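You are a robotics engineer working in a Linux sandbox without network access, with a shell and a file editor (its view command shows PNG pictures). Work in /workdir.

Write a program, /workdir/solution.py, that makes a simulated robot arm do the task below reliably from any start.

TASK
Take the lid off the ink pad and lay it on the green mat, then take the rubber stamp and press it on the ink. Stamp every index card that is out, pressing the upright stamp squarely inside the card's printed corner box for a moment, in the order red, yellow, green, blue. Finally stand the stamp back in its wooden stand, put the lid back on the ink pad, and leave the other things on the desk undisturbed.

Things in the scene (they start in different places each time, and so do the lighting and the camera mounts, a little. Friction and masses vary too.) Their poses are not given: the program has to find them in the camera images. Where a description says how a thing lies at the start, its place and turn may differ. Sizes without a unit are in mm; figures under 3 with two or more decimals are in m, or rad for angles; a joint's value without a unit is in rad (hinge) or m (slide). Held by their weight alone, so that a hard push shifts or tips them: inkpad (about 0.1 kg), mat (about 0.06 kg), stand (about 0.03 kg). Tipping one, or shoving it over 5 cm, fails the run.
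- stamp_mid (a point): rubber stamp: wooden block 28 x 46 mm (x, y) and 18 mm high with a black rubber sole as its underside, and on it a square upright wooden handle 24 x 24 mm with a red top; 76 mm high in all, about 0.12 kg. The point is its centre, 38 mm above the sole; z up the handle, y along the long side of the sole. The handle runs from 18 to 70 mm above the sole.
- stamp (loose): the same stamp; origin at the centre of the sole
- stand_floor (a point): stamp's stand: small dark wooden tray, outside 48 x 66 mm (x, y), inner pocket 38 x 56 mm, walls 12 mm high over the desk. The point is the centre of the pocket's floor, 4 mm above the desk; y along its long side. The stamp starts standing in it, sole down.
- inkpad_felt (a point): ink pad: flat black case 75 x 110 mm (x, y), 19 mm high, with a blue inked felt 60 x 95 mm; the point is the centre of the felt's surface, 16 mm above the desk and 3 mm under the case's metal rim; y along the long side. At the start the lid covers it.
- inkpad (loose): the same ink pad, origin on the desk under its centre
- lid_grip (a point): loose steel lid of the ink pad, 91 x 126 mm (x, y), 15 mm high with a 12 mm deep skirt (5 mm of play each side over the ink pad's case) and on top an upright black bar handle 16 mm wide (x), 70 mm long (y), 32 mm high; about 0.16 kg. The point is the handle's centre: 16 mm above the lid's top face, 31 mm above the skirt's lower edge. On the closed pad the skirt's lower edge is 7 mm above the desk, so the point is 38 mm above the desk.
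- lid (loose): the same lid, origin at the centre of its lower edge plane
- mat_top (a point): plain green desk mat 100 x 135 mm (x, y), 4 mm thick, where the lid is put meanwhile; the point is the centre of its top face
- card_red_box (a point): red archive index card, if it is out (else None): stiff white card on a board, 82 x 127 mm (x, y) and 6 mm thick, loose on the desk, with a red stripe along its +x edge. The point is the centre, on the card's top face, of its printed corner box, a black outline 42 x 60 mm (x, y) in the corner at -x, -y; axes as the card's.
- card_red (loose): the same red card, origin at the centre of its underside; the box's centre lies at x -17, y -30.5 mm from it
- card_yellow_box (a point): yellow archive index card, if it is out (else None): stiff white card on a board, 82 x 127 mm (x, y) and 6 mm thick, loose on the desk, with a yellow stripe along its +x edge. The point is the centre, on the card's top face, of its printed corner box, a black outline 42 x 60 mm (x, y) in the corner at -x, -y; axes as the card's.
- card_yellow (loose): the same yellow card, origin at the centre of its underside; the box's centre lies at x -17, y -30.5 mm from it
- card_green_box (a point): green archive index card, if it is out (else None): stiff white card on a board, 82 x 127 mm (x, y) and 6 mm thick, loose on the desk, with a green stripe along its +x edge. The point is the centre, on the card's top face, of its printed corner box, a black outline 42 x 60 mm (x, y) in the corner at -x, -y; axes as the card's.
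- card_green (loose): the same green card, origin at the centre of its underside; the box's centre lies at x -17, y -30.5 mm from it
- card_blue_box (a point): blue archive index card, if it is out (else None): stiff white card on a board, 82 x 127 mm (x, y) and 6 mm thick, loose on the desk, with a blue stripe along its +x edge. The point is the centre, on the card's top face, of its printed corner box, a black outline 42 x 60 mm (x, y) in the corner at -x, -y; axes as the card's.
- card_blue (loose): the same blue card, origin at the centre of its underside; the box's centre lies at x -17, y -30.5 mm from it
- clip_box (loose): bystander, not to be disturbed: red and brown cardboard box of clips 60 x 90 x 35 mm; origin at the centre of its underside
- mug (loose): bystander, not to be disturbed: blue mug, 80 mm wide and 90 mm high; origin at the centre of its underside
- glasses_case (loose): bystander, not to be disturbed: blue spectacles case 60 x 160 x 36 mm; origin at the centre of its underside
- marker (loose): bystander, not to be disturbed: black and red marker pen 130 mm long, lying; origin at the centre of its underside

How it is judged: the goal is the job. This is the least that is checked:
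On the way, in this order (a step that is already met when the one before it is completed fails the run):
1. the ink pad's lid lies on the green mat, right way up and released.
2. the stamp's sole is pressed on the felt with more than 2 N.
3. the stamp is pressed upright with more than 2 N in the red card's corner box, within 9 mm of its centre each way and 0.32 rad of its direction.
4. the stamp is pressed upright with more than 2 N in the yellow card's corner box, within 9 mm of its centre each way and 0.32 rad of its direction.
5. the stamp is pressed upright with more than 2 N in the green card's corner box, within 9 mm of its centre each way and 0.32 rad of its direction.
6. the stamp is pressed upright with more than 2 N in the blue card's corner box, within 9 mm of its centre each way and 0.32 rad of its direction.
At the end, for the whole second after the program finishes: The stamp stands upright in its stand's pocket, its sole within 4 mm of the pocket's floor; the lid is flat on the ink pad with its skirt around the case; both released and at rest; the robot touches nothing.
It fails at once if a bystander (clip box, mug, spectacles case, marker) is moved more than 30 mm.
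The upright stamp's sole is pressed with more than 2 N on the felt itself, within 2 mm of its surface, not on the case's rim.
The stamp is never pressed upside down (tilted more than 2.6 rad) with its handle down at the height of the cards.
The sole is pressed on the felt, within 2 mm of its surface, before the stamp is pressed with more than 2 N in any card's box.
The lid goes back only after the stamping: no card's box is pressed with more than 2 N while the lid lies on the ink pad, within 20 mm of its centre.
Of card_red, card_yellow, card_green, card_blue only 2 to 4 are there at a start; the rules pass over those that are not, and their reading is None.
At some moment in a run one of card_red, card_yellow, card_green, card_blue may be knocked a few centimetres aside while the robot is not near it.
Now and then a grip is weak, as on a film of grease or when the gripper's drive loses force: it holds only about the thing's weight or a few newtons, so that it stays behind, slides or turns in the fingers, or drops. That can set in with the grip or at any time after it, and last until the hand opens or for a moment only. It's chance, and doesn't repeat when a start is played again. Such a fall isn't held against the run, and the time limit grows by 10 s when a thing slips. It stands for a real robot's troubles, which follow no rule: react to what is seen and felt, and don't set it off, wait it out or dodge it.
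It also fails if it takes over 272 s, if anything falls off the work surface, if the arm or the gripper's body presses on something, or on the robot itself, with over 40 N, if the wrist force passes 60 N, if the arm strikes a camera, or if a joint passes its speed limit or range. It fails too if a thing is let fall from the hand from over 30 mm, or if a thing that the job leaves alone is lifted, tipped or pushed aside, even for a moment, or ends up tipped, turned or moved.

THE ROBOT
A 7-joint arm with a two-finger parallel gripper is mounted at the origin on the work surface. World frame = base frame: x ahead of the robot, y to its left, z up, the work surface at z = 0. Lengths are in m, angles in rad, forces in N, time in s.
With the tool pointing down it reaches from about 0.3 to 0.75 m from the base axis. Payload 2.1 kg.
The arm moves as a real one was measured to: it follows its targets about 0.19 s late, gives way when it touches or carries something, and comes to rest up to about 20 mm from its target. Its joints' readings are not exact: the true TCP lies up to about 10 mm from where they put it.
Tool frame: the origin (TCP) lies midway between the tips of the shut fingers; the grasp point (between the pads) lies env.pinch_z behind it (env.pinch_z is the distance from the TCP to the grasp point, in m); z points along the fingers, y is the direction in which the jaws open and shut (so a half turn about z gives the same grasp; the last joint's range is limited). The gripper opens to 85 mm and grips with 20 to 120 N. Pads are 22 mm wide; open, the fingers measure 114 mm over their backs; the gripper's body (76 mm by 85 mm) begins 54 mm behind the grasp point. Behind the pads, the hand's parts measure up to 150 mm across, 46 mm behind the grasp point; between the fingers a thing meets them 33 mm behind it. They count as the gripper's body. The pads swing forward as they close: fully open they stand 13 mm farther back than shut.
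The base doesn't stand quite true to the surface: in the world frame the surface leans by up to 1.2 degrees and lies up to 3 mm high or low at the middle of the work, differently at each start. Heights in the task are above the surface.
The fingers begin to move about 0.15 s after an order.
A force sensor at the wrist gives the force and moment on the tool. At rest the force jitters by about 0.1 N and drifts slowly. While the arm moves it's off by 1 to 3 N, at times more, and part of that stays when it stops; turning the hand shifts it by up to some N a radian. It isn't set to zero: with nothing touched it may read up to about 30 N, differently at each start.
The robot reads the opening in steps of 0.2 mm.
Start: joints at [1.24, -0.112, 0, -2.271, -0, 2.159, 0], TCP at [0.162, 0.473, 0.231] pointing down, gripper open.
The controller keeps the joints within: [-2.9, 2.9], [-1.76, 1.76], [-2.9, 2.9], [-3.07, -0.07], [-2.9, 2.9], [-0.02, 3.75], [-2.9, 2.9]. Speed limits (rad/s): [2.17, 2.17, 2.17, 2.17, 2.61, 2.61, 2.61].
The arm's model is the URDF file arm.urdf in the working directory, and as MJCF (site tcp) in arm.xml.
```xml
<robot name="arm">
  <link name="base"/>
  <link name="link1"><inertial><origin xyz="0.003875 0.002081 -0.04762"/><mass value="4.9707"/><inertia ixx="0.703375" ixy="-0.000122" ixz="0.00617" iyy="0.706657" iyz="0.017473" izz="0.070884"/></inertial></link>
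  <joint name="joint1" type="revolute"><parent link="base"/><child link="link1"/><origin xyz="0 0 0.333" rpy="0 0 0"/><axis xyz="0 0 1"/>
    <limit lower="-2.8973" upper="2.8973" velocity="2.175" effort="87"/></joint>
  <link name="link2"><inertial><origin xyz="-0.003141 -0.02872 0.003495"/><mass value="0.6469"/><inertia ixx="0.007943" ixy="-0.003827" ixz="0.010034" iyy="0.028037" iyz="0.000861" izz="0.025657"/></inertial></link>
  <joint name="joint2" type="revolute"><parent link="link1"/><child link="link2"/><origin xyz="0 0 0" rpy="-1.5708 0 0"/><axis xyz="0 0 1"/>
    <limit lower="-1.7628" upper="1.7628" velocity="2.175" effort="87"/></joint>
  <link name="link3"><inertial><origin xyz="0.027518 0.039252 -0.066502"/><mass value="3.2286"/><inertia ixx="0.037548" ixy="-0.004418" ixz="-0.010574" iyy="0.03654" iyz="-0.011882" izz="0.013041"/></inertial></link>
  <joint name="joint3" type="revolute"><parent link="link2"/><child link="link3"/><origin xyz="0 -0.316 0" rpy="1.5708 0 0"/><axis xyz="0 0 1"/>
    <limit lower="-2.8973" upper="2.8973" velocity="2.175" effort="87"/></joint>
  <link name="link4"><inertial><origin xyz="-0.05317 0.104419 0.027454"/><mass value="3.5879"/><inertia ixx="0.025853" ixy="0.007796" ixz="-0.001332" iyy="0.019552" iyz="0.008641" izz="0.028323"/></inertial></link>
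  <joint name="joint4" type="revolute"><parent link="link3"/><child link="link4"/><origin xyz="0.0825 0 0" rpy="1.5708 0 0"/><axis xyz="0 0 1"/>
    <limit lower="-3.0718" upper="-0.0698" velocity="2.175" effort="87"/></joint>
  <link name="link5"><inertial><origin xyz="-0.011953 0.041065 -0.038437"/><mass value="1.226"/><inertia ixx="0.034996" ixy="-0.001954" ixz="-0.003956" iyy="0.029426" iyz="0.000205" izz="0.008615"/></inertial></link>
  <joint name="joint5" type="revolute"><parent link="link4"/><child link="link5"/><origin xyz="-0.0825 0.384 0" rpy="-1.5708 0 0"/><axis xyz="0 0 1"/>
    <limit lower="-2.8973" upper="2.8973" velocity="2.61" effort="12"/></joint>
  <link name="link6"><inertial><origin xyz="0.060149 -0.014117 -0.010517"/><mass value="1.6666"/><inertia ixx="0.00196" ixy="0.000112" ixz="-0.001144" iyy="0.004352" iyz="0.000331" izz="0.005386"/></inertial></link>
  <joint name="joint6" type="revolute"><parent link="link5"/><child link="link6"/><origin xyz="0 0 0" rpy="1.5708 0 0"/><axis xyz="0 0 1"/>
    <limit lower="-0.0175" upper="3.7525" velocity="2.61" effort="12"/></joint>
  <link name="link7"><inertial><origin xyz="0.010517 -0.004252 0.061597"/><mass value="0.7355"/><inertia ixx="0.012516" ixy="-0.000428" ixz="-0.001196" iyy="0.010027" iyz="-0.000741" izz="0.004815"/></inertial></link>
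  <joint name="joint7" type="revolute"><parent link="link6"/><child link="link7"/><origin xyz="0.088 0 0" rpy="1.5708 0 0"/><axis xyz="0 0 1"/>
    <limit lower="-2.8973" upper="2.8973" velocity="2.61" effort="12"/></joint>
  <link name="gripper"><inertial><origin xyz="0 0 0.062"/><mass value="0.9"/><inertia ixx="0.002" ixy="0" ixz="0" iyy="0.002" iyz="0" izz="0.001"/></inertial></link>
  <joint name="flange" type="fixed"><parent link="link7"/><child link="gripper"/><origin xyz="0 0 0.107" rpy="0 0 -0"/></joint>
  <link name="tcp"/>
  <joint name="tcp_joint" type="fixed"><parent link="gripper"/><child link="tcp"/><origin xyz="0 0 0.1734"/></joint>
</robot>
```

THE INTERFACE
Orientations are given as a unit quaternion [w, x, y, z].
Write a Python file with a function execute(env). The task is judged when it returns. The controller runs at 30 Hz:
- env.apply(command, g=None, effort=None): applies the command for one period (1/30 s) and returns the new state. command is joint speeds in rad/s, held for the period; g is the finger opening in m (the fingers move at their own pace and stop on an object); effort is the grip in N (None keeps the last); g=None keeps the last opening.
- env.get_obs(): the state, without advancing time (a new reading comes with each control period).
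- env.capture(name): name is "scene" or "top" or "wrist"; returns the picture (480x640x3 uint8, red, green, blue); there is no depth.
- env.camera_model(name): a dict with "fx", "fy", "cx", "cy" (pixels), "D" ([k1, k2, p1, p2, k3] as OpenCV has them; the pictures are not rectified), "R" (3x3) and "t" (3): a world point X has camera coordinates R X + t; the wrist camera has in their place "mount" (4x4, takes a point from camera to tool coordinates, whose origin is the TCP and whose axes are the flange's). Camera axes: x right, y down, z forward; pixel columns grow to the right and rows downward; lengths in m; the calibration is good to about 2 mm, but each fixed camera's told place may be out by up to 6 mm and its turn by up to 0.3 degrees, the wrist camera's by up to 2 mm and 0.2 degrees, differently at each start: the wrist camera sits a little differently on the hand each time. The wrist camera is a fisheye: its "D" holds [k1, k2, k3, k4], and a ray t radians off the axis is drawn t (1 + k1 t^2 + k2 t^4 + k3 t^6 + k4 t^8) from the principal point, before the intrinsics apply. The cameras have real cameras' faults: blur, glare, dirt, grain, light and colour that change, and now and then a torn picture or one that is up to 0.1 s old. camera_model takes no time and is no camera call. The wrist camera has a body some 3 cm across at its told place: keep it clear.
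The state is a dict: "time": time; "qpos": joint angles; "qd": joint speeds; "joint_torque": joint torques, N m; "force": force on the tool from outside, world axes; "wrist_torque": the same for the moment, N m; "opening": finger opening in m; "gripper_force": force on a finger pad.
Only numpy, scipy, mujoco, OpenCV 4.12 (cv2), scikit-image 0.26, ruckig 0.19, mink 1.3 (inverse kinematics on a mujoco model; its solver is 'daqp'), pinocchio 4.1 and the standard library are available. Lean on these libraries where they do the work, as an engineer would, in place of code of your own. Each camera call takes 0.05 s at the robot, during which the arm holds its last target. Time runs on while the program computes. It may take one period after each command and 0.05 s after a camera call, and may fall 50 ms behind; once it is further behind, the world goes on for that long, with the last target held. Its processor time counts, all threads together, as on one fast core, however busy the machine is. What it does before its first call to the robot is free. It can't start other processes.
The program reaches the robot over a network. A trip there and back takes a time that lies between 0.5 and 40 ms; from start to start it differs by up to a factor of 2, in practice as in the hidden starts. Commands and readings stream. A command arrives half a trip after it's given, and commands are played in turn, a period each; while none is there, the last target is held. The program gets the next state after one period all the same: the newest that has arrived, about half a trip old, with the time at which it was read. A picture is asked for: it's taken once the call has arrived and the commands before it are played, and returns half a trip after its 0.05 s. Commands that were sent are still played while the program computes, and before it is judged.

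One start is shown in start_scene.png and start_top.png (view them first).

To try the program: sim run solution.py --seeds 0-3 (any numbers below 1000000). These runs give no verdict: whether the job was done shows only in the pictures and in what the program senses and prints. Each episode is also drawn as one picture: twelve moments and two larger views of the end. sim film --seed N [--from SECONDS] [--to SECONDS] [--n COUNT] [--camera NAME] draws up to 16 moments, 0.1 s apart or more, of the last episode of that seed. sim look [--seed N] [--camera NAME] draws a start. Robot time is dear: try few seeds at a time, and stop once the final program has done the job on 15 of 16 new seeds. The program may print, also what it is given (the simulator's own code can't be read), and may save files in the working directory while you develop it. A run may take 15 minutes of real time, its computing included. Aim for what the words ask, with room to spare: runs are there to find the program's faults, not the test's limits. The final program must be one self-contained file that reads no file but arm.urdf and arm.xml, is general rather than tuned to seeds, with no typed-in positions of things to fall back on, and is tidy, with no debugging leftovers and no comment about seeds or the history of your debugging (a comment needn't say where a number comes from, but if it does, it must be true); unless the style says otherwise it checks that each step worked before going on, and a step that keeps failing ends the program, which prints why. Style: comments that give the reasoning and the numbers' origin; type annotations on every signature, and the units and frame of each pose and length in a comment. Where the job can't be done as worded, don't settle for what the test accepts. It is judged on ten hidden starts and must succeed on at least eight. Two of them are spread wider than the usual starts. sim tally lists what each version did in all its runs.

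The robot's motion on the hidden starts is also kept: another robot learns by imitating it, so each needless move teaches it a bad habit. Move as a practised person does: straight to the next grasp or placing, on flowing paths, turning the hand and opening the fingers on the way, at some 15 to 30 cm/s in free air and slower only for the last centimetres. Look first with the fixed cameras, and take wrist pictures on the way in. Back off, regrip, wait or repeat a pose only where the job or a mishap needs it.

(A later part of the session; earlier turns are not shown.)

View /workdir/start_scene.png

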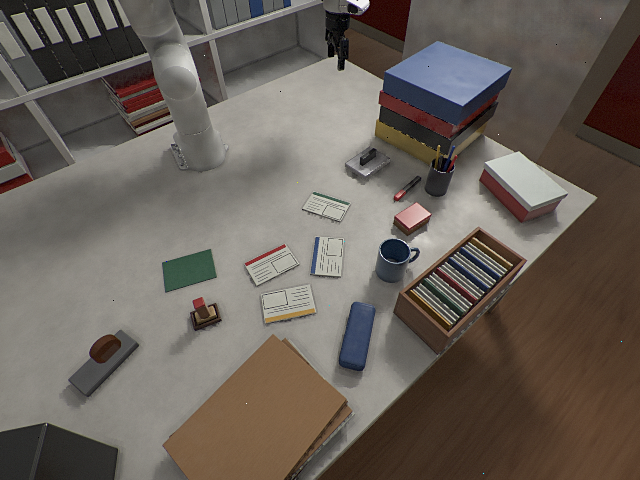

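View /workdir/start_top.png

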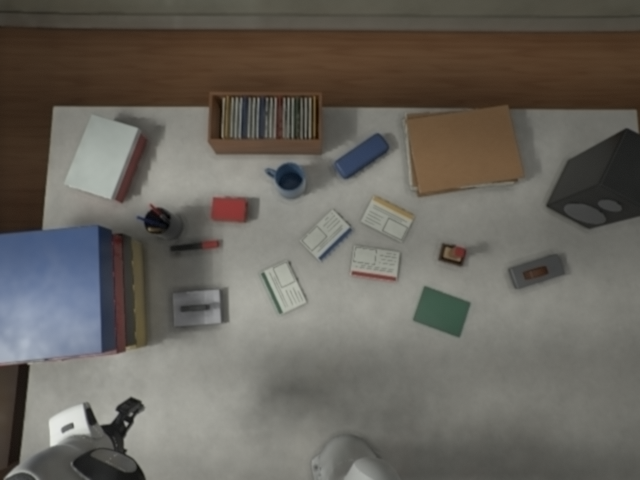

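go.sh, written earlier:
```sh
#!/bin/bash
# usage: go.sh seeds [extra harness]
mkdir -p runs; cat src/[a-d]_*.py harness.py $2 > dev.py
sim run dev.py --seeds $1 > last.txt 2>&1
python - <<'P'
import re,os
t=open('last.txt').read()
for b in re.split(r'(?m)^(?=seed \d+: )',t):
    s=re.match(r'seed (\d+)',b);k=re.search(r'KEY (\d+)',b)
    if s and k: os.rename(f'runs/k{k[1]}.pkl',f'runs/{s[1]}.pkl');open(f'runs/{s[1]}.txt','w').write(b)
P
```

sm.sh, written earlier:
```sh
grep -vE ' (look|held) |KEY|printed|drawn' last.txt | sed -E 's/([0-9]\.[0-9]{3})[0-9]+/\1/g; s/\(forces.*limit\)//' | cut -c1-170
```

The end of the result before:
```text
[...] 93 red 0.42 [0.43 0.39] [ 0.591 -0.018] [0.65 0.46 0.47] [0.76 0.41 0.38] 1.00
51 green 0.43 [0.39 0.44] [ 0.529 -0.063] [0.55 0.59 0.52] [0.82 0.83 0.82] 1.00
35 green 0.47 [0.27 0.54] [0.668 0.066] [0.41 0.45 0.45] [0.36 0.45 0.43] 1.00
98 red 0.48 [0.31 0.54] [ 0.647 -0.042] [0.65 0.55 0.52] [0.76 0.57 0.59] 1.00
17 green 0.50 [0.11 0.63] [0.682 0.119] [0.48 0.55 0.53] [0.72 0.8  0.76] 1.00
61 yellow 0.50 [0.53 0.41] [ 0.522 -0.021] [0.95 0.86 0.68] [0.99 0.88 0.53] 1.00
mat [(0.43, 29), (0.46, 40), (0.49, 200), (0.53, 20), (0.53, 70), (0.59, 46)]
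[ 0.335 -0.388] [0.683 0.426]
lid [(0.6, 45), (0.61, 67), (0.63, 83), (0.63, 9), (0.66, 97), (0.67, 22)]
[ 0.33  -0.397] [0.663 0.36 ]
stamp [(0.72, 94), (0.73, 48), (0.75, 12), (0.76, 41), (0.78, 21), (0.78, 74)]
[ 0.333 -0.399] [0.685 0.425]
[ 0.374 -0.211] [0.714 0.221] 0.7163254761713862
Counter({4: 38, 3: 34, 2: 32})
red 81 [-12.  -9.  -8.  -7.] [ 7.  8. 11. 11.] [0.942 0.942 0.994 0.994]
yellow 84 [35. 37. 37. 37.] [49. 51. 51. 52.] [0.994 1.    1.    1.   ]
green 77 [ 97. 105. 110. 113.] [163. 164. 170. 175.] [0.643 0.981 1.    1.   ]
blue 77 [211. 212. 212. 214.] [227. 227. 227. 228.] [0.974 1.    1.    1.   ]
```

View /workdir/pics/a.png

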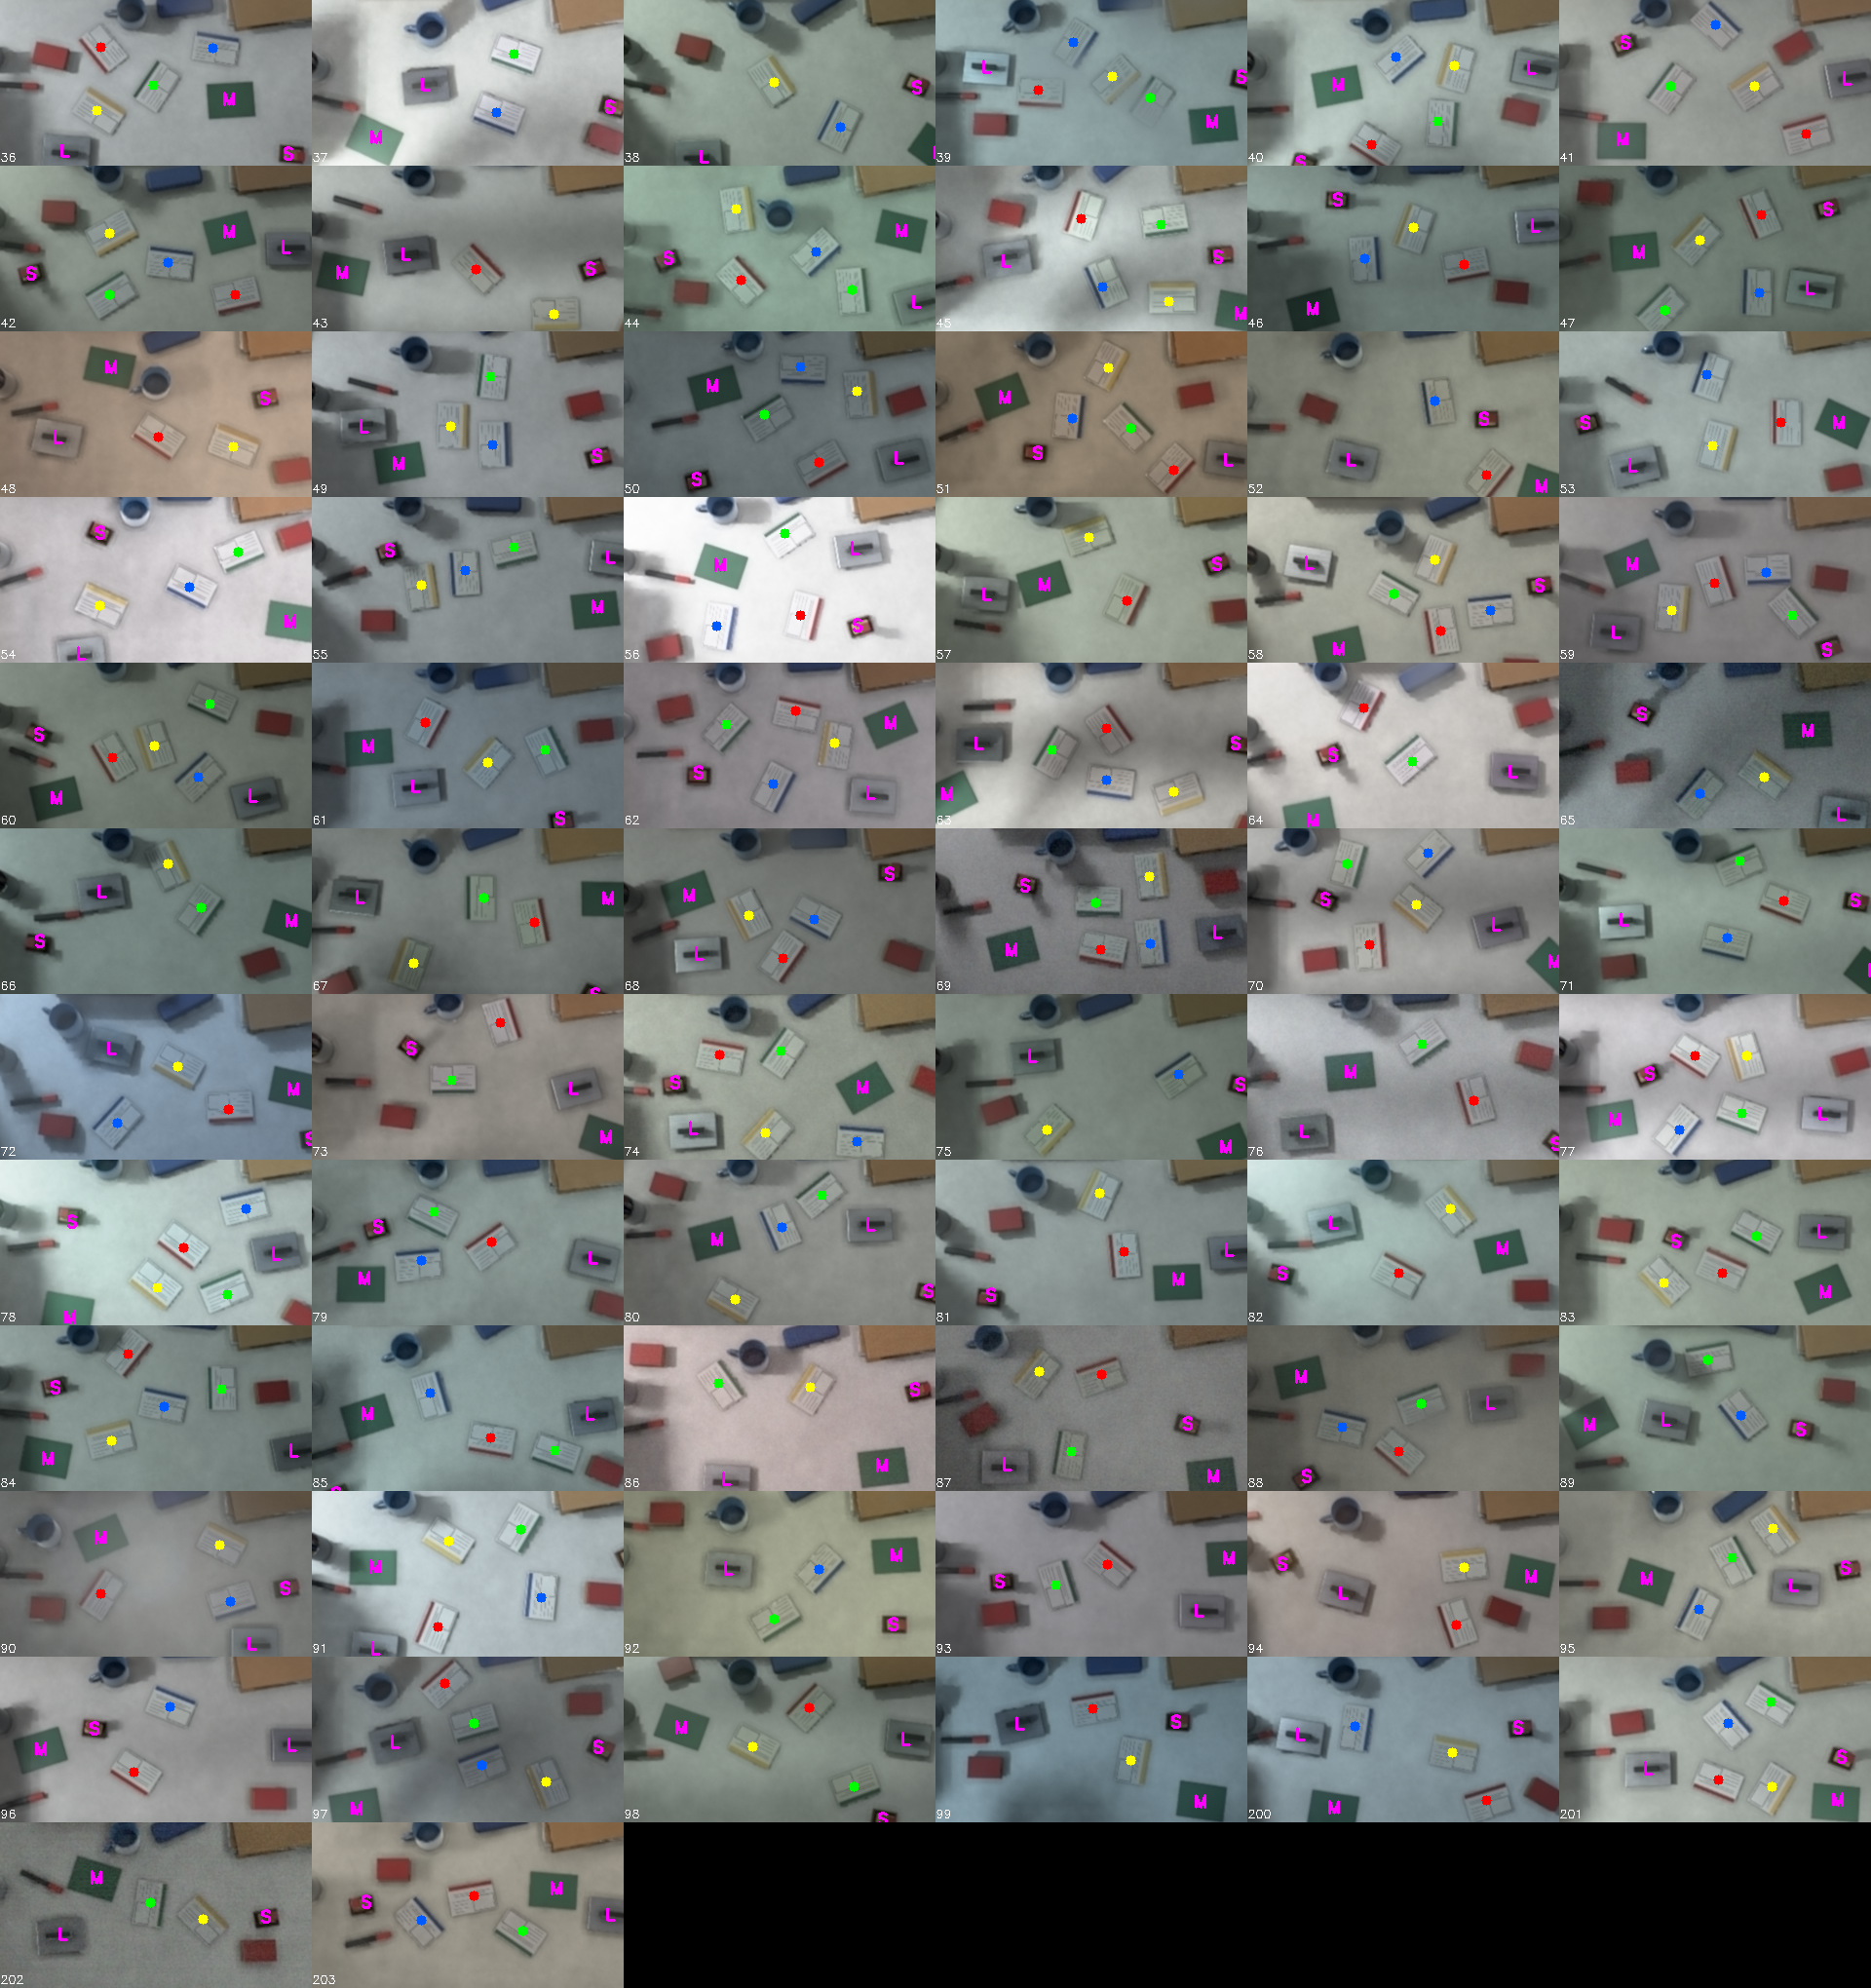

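```bash
cd /workdir && export OMP_NUM_THREADS=1 && python - <<'E'
import pickle,numpy as np
res=pickle.load(open('det.pkl','rb'))
L=[(round(p[1],3),round(p[0],3),k,b[0],round(y,2)) for _,b in res for k,_,p,y in b[1]]
print(sorted(L)[-6:]);print(sorted(L)[:3]);print(sorted((round(np.hypot(l[0]-.5,l[1]-.59),3),)+l for l in L)[:4]);print(sorted((round(np.hypot(l[0],l[1]),3),)+l for l in L)[-4:])
E
./go.sh 64,66,84,203; sh sm.sh
```

```text
[(np.float64(0.405), np.float64(0.36), 'mat', 0, 0.69), (np.float64(0.41), np.float64(0.515), 'mat', 89, 0.52), (np.float64(0.411), np.float64(0.333), 'stamp', 85, 0.35), (np.float64(0.411), np.float64(0.425), 'stamp', 23, 0.17), (np.float64(0.425), np.float64(0.425), 'stamp', 13, 2.96), (np.float64(0.426), np.float64(0.415), 'mat', 63, 0.48)]
[(np.float64(-0.399), np.float64(0.571), 'stamp', 39, 2.93), (np.float64(-0.397), np.float64(0.372), 'lid', 29, -0.06), (np.float64(-0.392), np.float64(0.545), 'stamp', 63, 2.97)]
[(np.float64(0.117), np.float64(0.41), np.float64(0.515), 'mat', 89, 0.52), (np.float64(0.127), np.float64(0.374), np.float64(0.571), 'stamp', 60, 2.66), (np.float64(0.128), np.float64(0.372), np.float64(0.58), 'stamp', 26, 0.48), (np.float64(0.131), np.float64(0.371), np.float64(0.57), 'stamp', 94, 0.53)]
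[(np.float64(0.718), np.float64(0.232), np.float64(0.68), 'stamp', 46, 3.01), (np.float64(0.718), np.float64(0.302), np.float64(0.651), 'stamp', 41, 0.47), (np.float64(0.72), np.float64(-0.247), np.float64(0.676), 'stamp', 68, 3.03), (np.float64(0.723), np.float64(-0.371), np.float64(0.621), 'stamp', 8, 2.64)]
seed 64: ran (34.38 s, 0.53 s of it while the program computed)
  peaks : {'wrist_N': 9.22, 'joint_speed': 0.37}
    5.01 grip lid 0.014 60.122 [0.2 0.6 1.4]
    8.70 touch 5.719 [2.5 1.8 6.8]
    Done at 8.9 s: lay the lid on the mat.
    11.62 grip stamp 0.023 58.530 [1.1 0.7 1.2]
    15.72 touch 7.645 [ 0.3  0.4 -6.8]
    Done at 15.7 s: ink the stamp.
    19.39 touch 7.738 [-1.3 -1.   0.2]
    19.44 TRUTH red card sup 1.00 0.58 xyz [3.5 0.2 1. ] yaw -0.001 tilt 0.007
    Done at 19.4 s: stamp the red card.
    22.02 touch 8.685 [-0.  -0.5  0.3]
    22.07 TRUTH green card sup 1.00 0.88 xyz [-1.2 -0.6  0.5] yaw 0.008 tilt 0.002
    Done at 22.1 s: stamp the green card.
    24.83 touch 4.946 [ 1.3 -1.6 -3.7]
    Done at 25.0 s: stand the stamp in its stand.
    28.03 grip lid 0.014 60.500 [ 1.5 -1.1  1.3]
    32.03 touch 4.750 [ 0.5 -0.4  0.6]
    Done at 32.3 s: put the lid on the ink pad.
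    DONE
seed 66: ran (37.14 s, 0.5 s of it while the program computed)
  peaks : {'wrist_N': 11.07, 'joint_speed': 0.68}
    4.01 grip lid 0.014 60.483 [-0.4 -0.8  1.6]
    7.93 touch 5.507 [ 0.9  0.4 -2.6]
    Done at 8.2 s: lay the lid on the mat.
    13.07 grip stamp 0.023 58.686 [0.8 1.1 1.7]
    15.81 touch 7.838 [-0.6 -1.4 -1.8]
    Done at 15.8 s: ink the stamp.
    19.32 touch 7.446 [ 0.7 -0.3 -0.8]
    19.37 TRUTH yellow card sup 1.00 0.58 xyz [ 3.8  0.2 -0.2] yaw 0.004 tilt 0.004
    Done at 19.4 s: stamp the yellow card.
    22.50 touch 7.615 [ 0.6  1.  -0.5]
    22.56 TRUTH green card sup 1.00 0.64 xyz [-1.   0.3 -0.8] yaw -0.004 tilt 0.007
    Done at 22.6 s: stamp the green card.
    25.82 touch 5.280 [ 0.1 -0.5 -0.2]
    Done at 26.0 s: stand the stamp in its stand.
    30.46 grip lid 0.014 61.638 [0.2 0.3 2.1]
    34.79 touch 4.928 [ 0.8  1.  -0.1]
    Done at 35.0 s: put the lid on the ink pad.
    DONE
seed 84: ran (43.97 s, 0.53 s of it while the program computed)
  peaks : {'wrist_N': 12.63, 'joint_speed': 0.56}
    5.30 grip lid 0.014 60.925 [0.6 0.7 1.4]
    9.43 touch 4.720 [1.5 0.7 3.7]
    Done at 9.7 s: lay the lid on the mat.
    12.39 grip stamp 0.023 58.430 [1.2 0.1 1.6]
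    12.66 WEAK 14.956
    The grip on the stamp is weak at 12.7 s; gripping anew.
    13.26 grip stamp 0.023 58.668 [-0.5 -0.4 -0.6]
    13.56 WEAK 28.733
    The grip on the stamp is weak at 13.6 s; gripping anew.
    14.36 grip stamp 0.023 58.682 [1.4 0.7 0.2]
    18.89 touch 6.398 [-0.1  1.1 -3.2]
    Done at 18.9 s: ink the stamp.
    22.67 touch 7.630 [-1.7 -0.1  1.9]
    22.72 TRUTH red card sup 1.00 0.74 xyz [ 3.6 -0.3  0.9] yaw -0.000 tilt 0.013
    Done at 22.7 s: stamp the red card.
    25.35 touch 9.625 [ 0.6 -0.7  1. ]
    25.40 TRUTH yellow card sup 1.00 0.36 xyz [ 0.2 -2.   0.7] yaw 0.009 tilt 0.001
    Done at 25.4 s: stamp the yellow card.
    28.54 touch 7.636 [-1.2  0.1 -1.2]
    28.59 TRUTH green card sup 1.00 0.81 xyz [-0.5  2.3 -0.7] yaw 0.004 tilt 0.007
    Done at 28.6 s: stamp the green card.
    29.84 refind 0.692 [-1.  44.6  1.7 -1.3 -6.3 -7.5]
    31.46 touch 8.324 [ 0.7 -0.4  0.2]
    31.52 TRUTH blue card sup 1.00 1.00 xyz [ 1.9 -2.2  0.3] yaw -0.006 tilt 0.003
    Done at 31.5 s: stamp the blue card.
    34.28 touch 6.751 [-0.3 -0.4 -0.2]
    Done at 34.5 s: stand the stamp in its stand.
    37.12 grip lid 0.014 60.920 [ 1.5 -0.4  0.9]
    41.62 touch 5.036 [ 1.8  1.3 -0.3]
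    Done at 41.9 s: put the lid on the ink pad.
    DONE
seed 203: ran (37.65 s, 0.7 s of it while the program computed)
  peaks : {'wrist_N': 10.02, 'joint_speed': 0.51}
    5.53 grip lid 0.014 60.838 [-0.4  0.6  1.5]
    7.79 touch 4.220 [-0.1  0.1 -0.8]
    Done at 8.0 s: lay the lid on the mat.
    12.10 grip stamp 0.026 39.603 [ 0.9 -0.   2.6]
    16.73 touch 7.157 [-0.3 -1.3 -5.7]
    Done at 16.7 s: ink the stamp.
    19.88 touch 8.067 [0.4 0.2 0.3]
    19.93 TRUTH red card sup 1.00 0.53 xyz [-0.3  0.4  0.1] yaw -0.008 tilt 0.002
    Done at 19.9 s: stamp the red card.
    22.26 touch 7.929 [ 0.4 -0.5 -0.1]
    22.31 TRUTH green card sup 1.00 0.54 xyz [ 0.4  0.6 -0.2] yaw 0.003 tilt 0.005
    Done at 22.3 s: stamp the green card.
    24.27 refind 1.0 [-46.6  -4.6   3.3  16.8   1.3   8.3]
    26.18 touch 9.697 [-0.  -0.1  0.8]
    26.23 TRUTH blue card sup 1.00 0.54 xyz [-0.3 -0.3  0.4] yaw 0.002 tilt 0.001
    Done at 26.2 s: stamp the blue card.
    28.77 touch 5.574 [ 1.2 -1.6  0.2]
    Done at 29.0 s: stand the stamp in its stand.
    32.83 grip lid 0.014 60.214 [-0.1 -1.4  2.2]
    35.30 touch 4.040 [ 1.2 -0.3 -0.3]
    Done at 35.5 s: put the lid on the ink pad.
    DONE
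4 run
```

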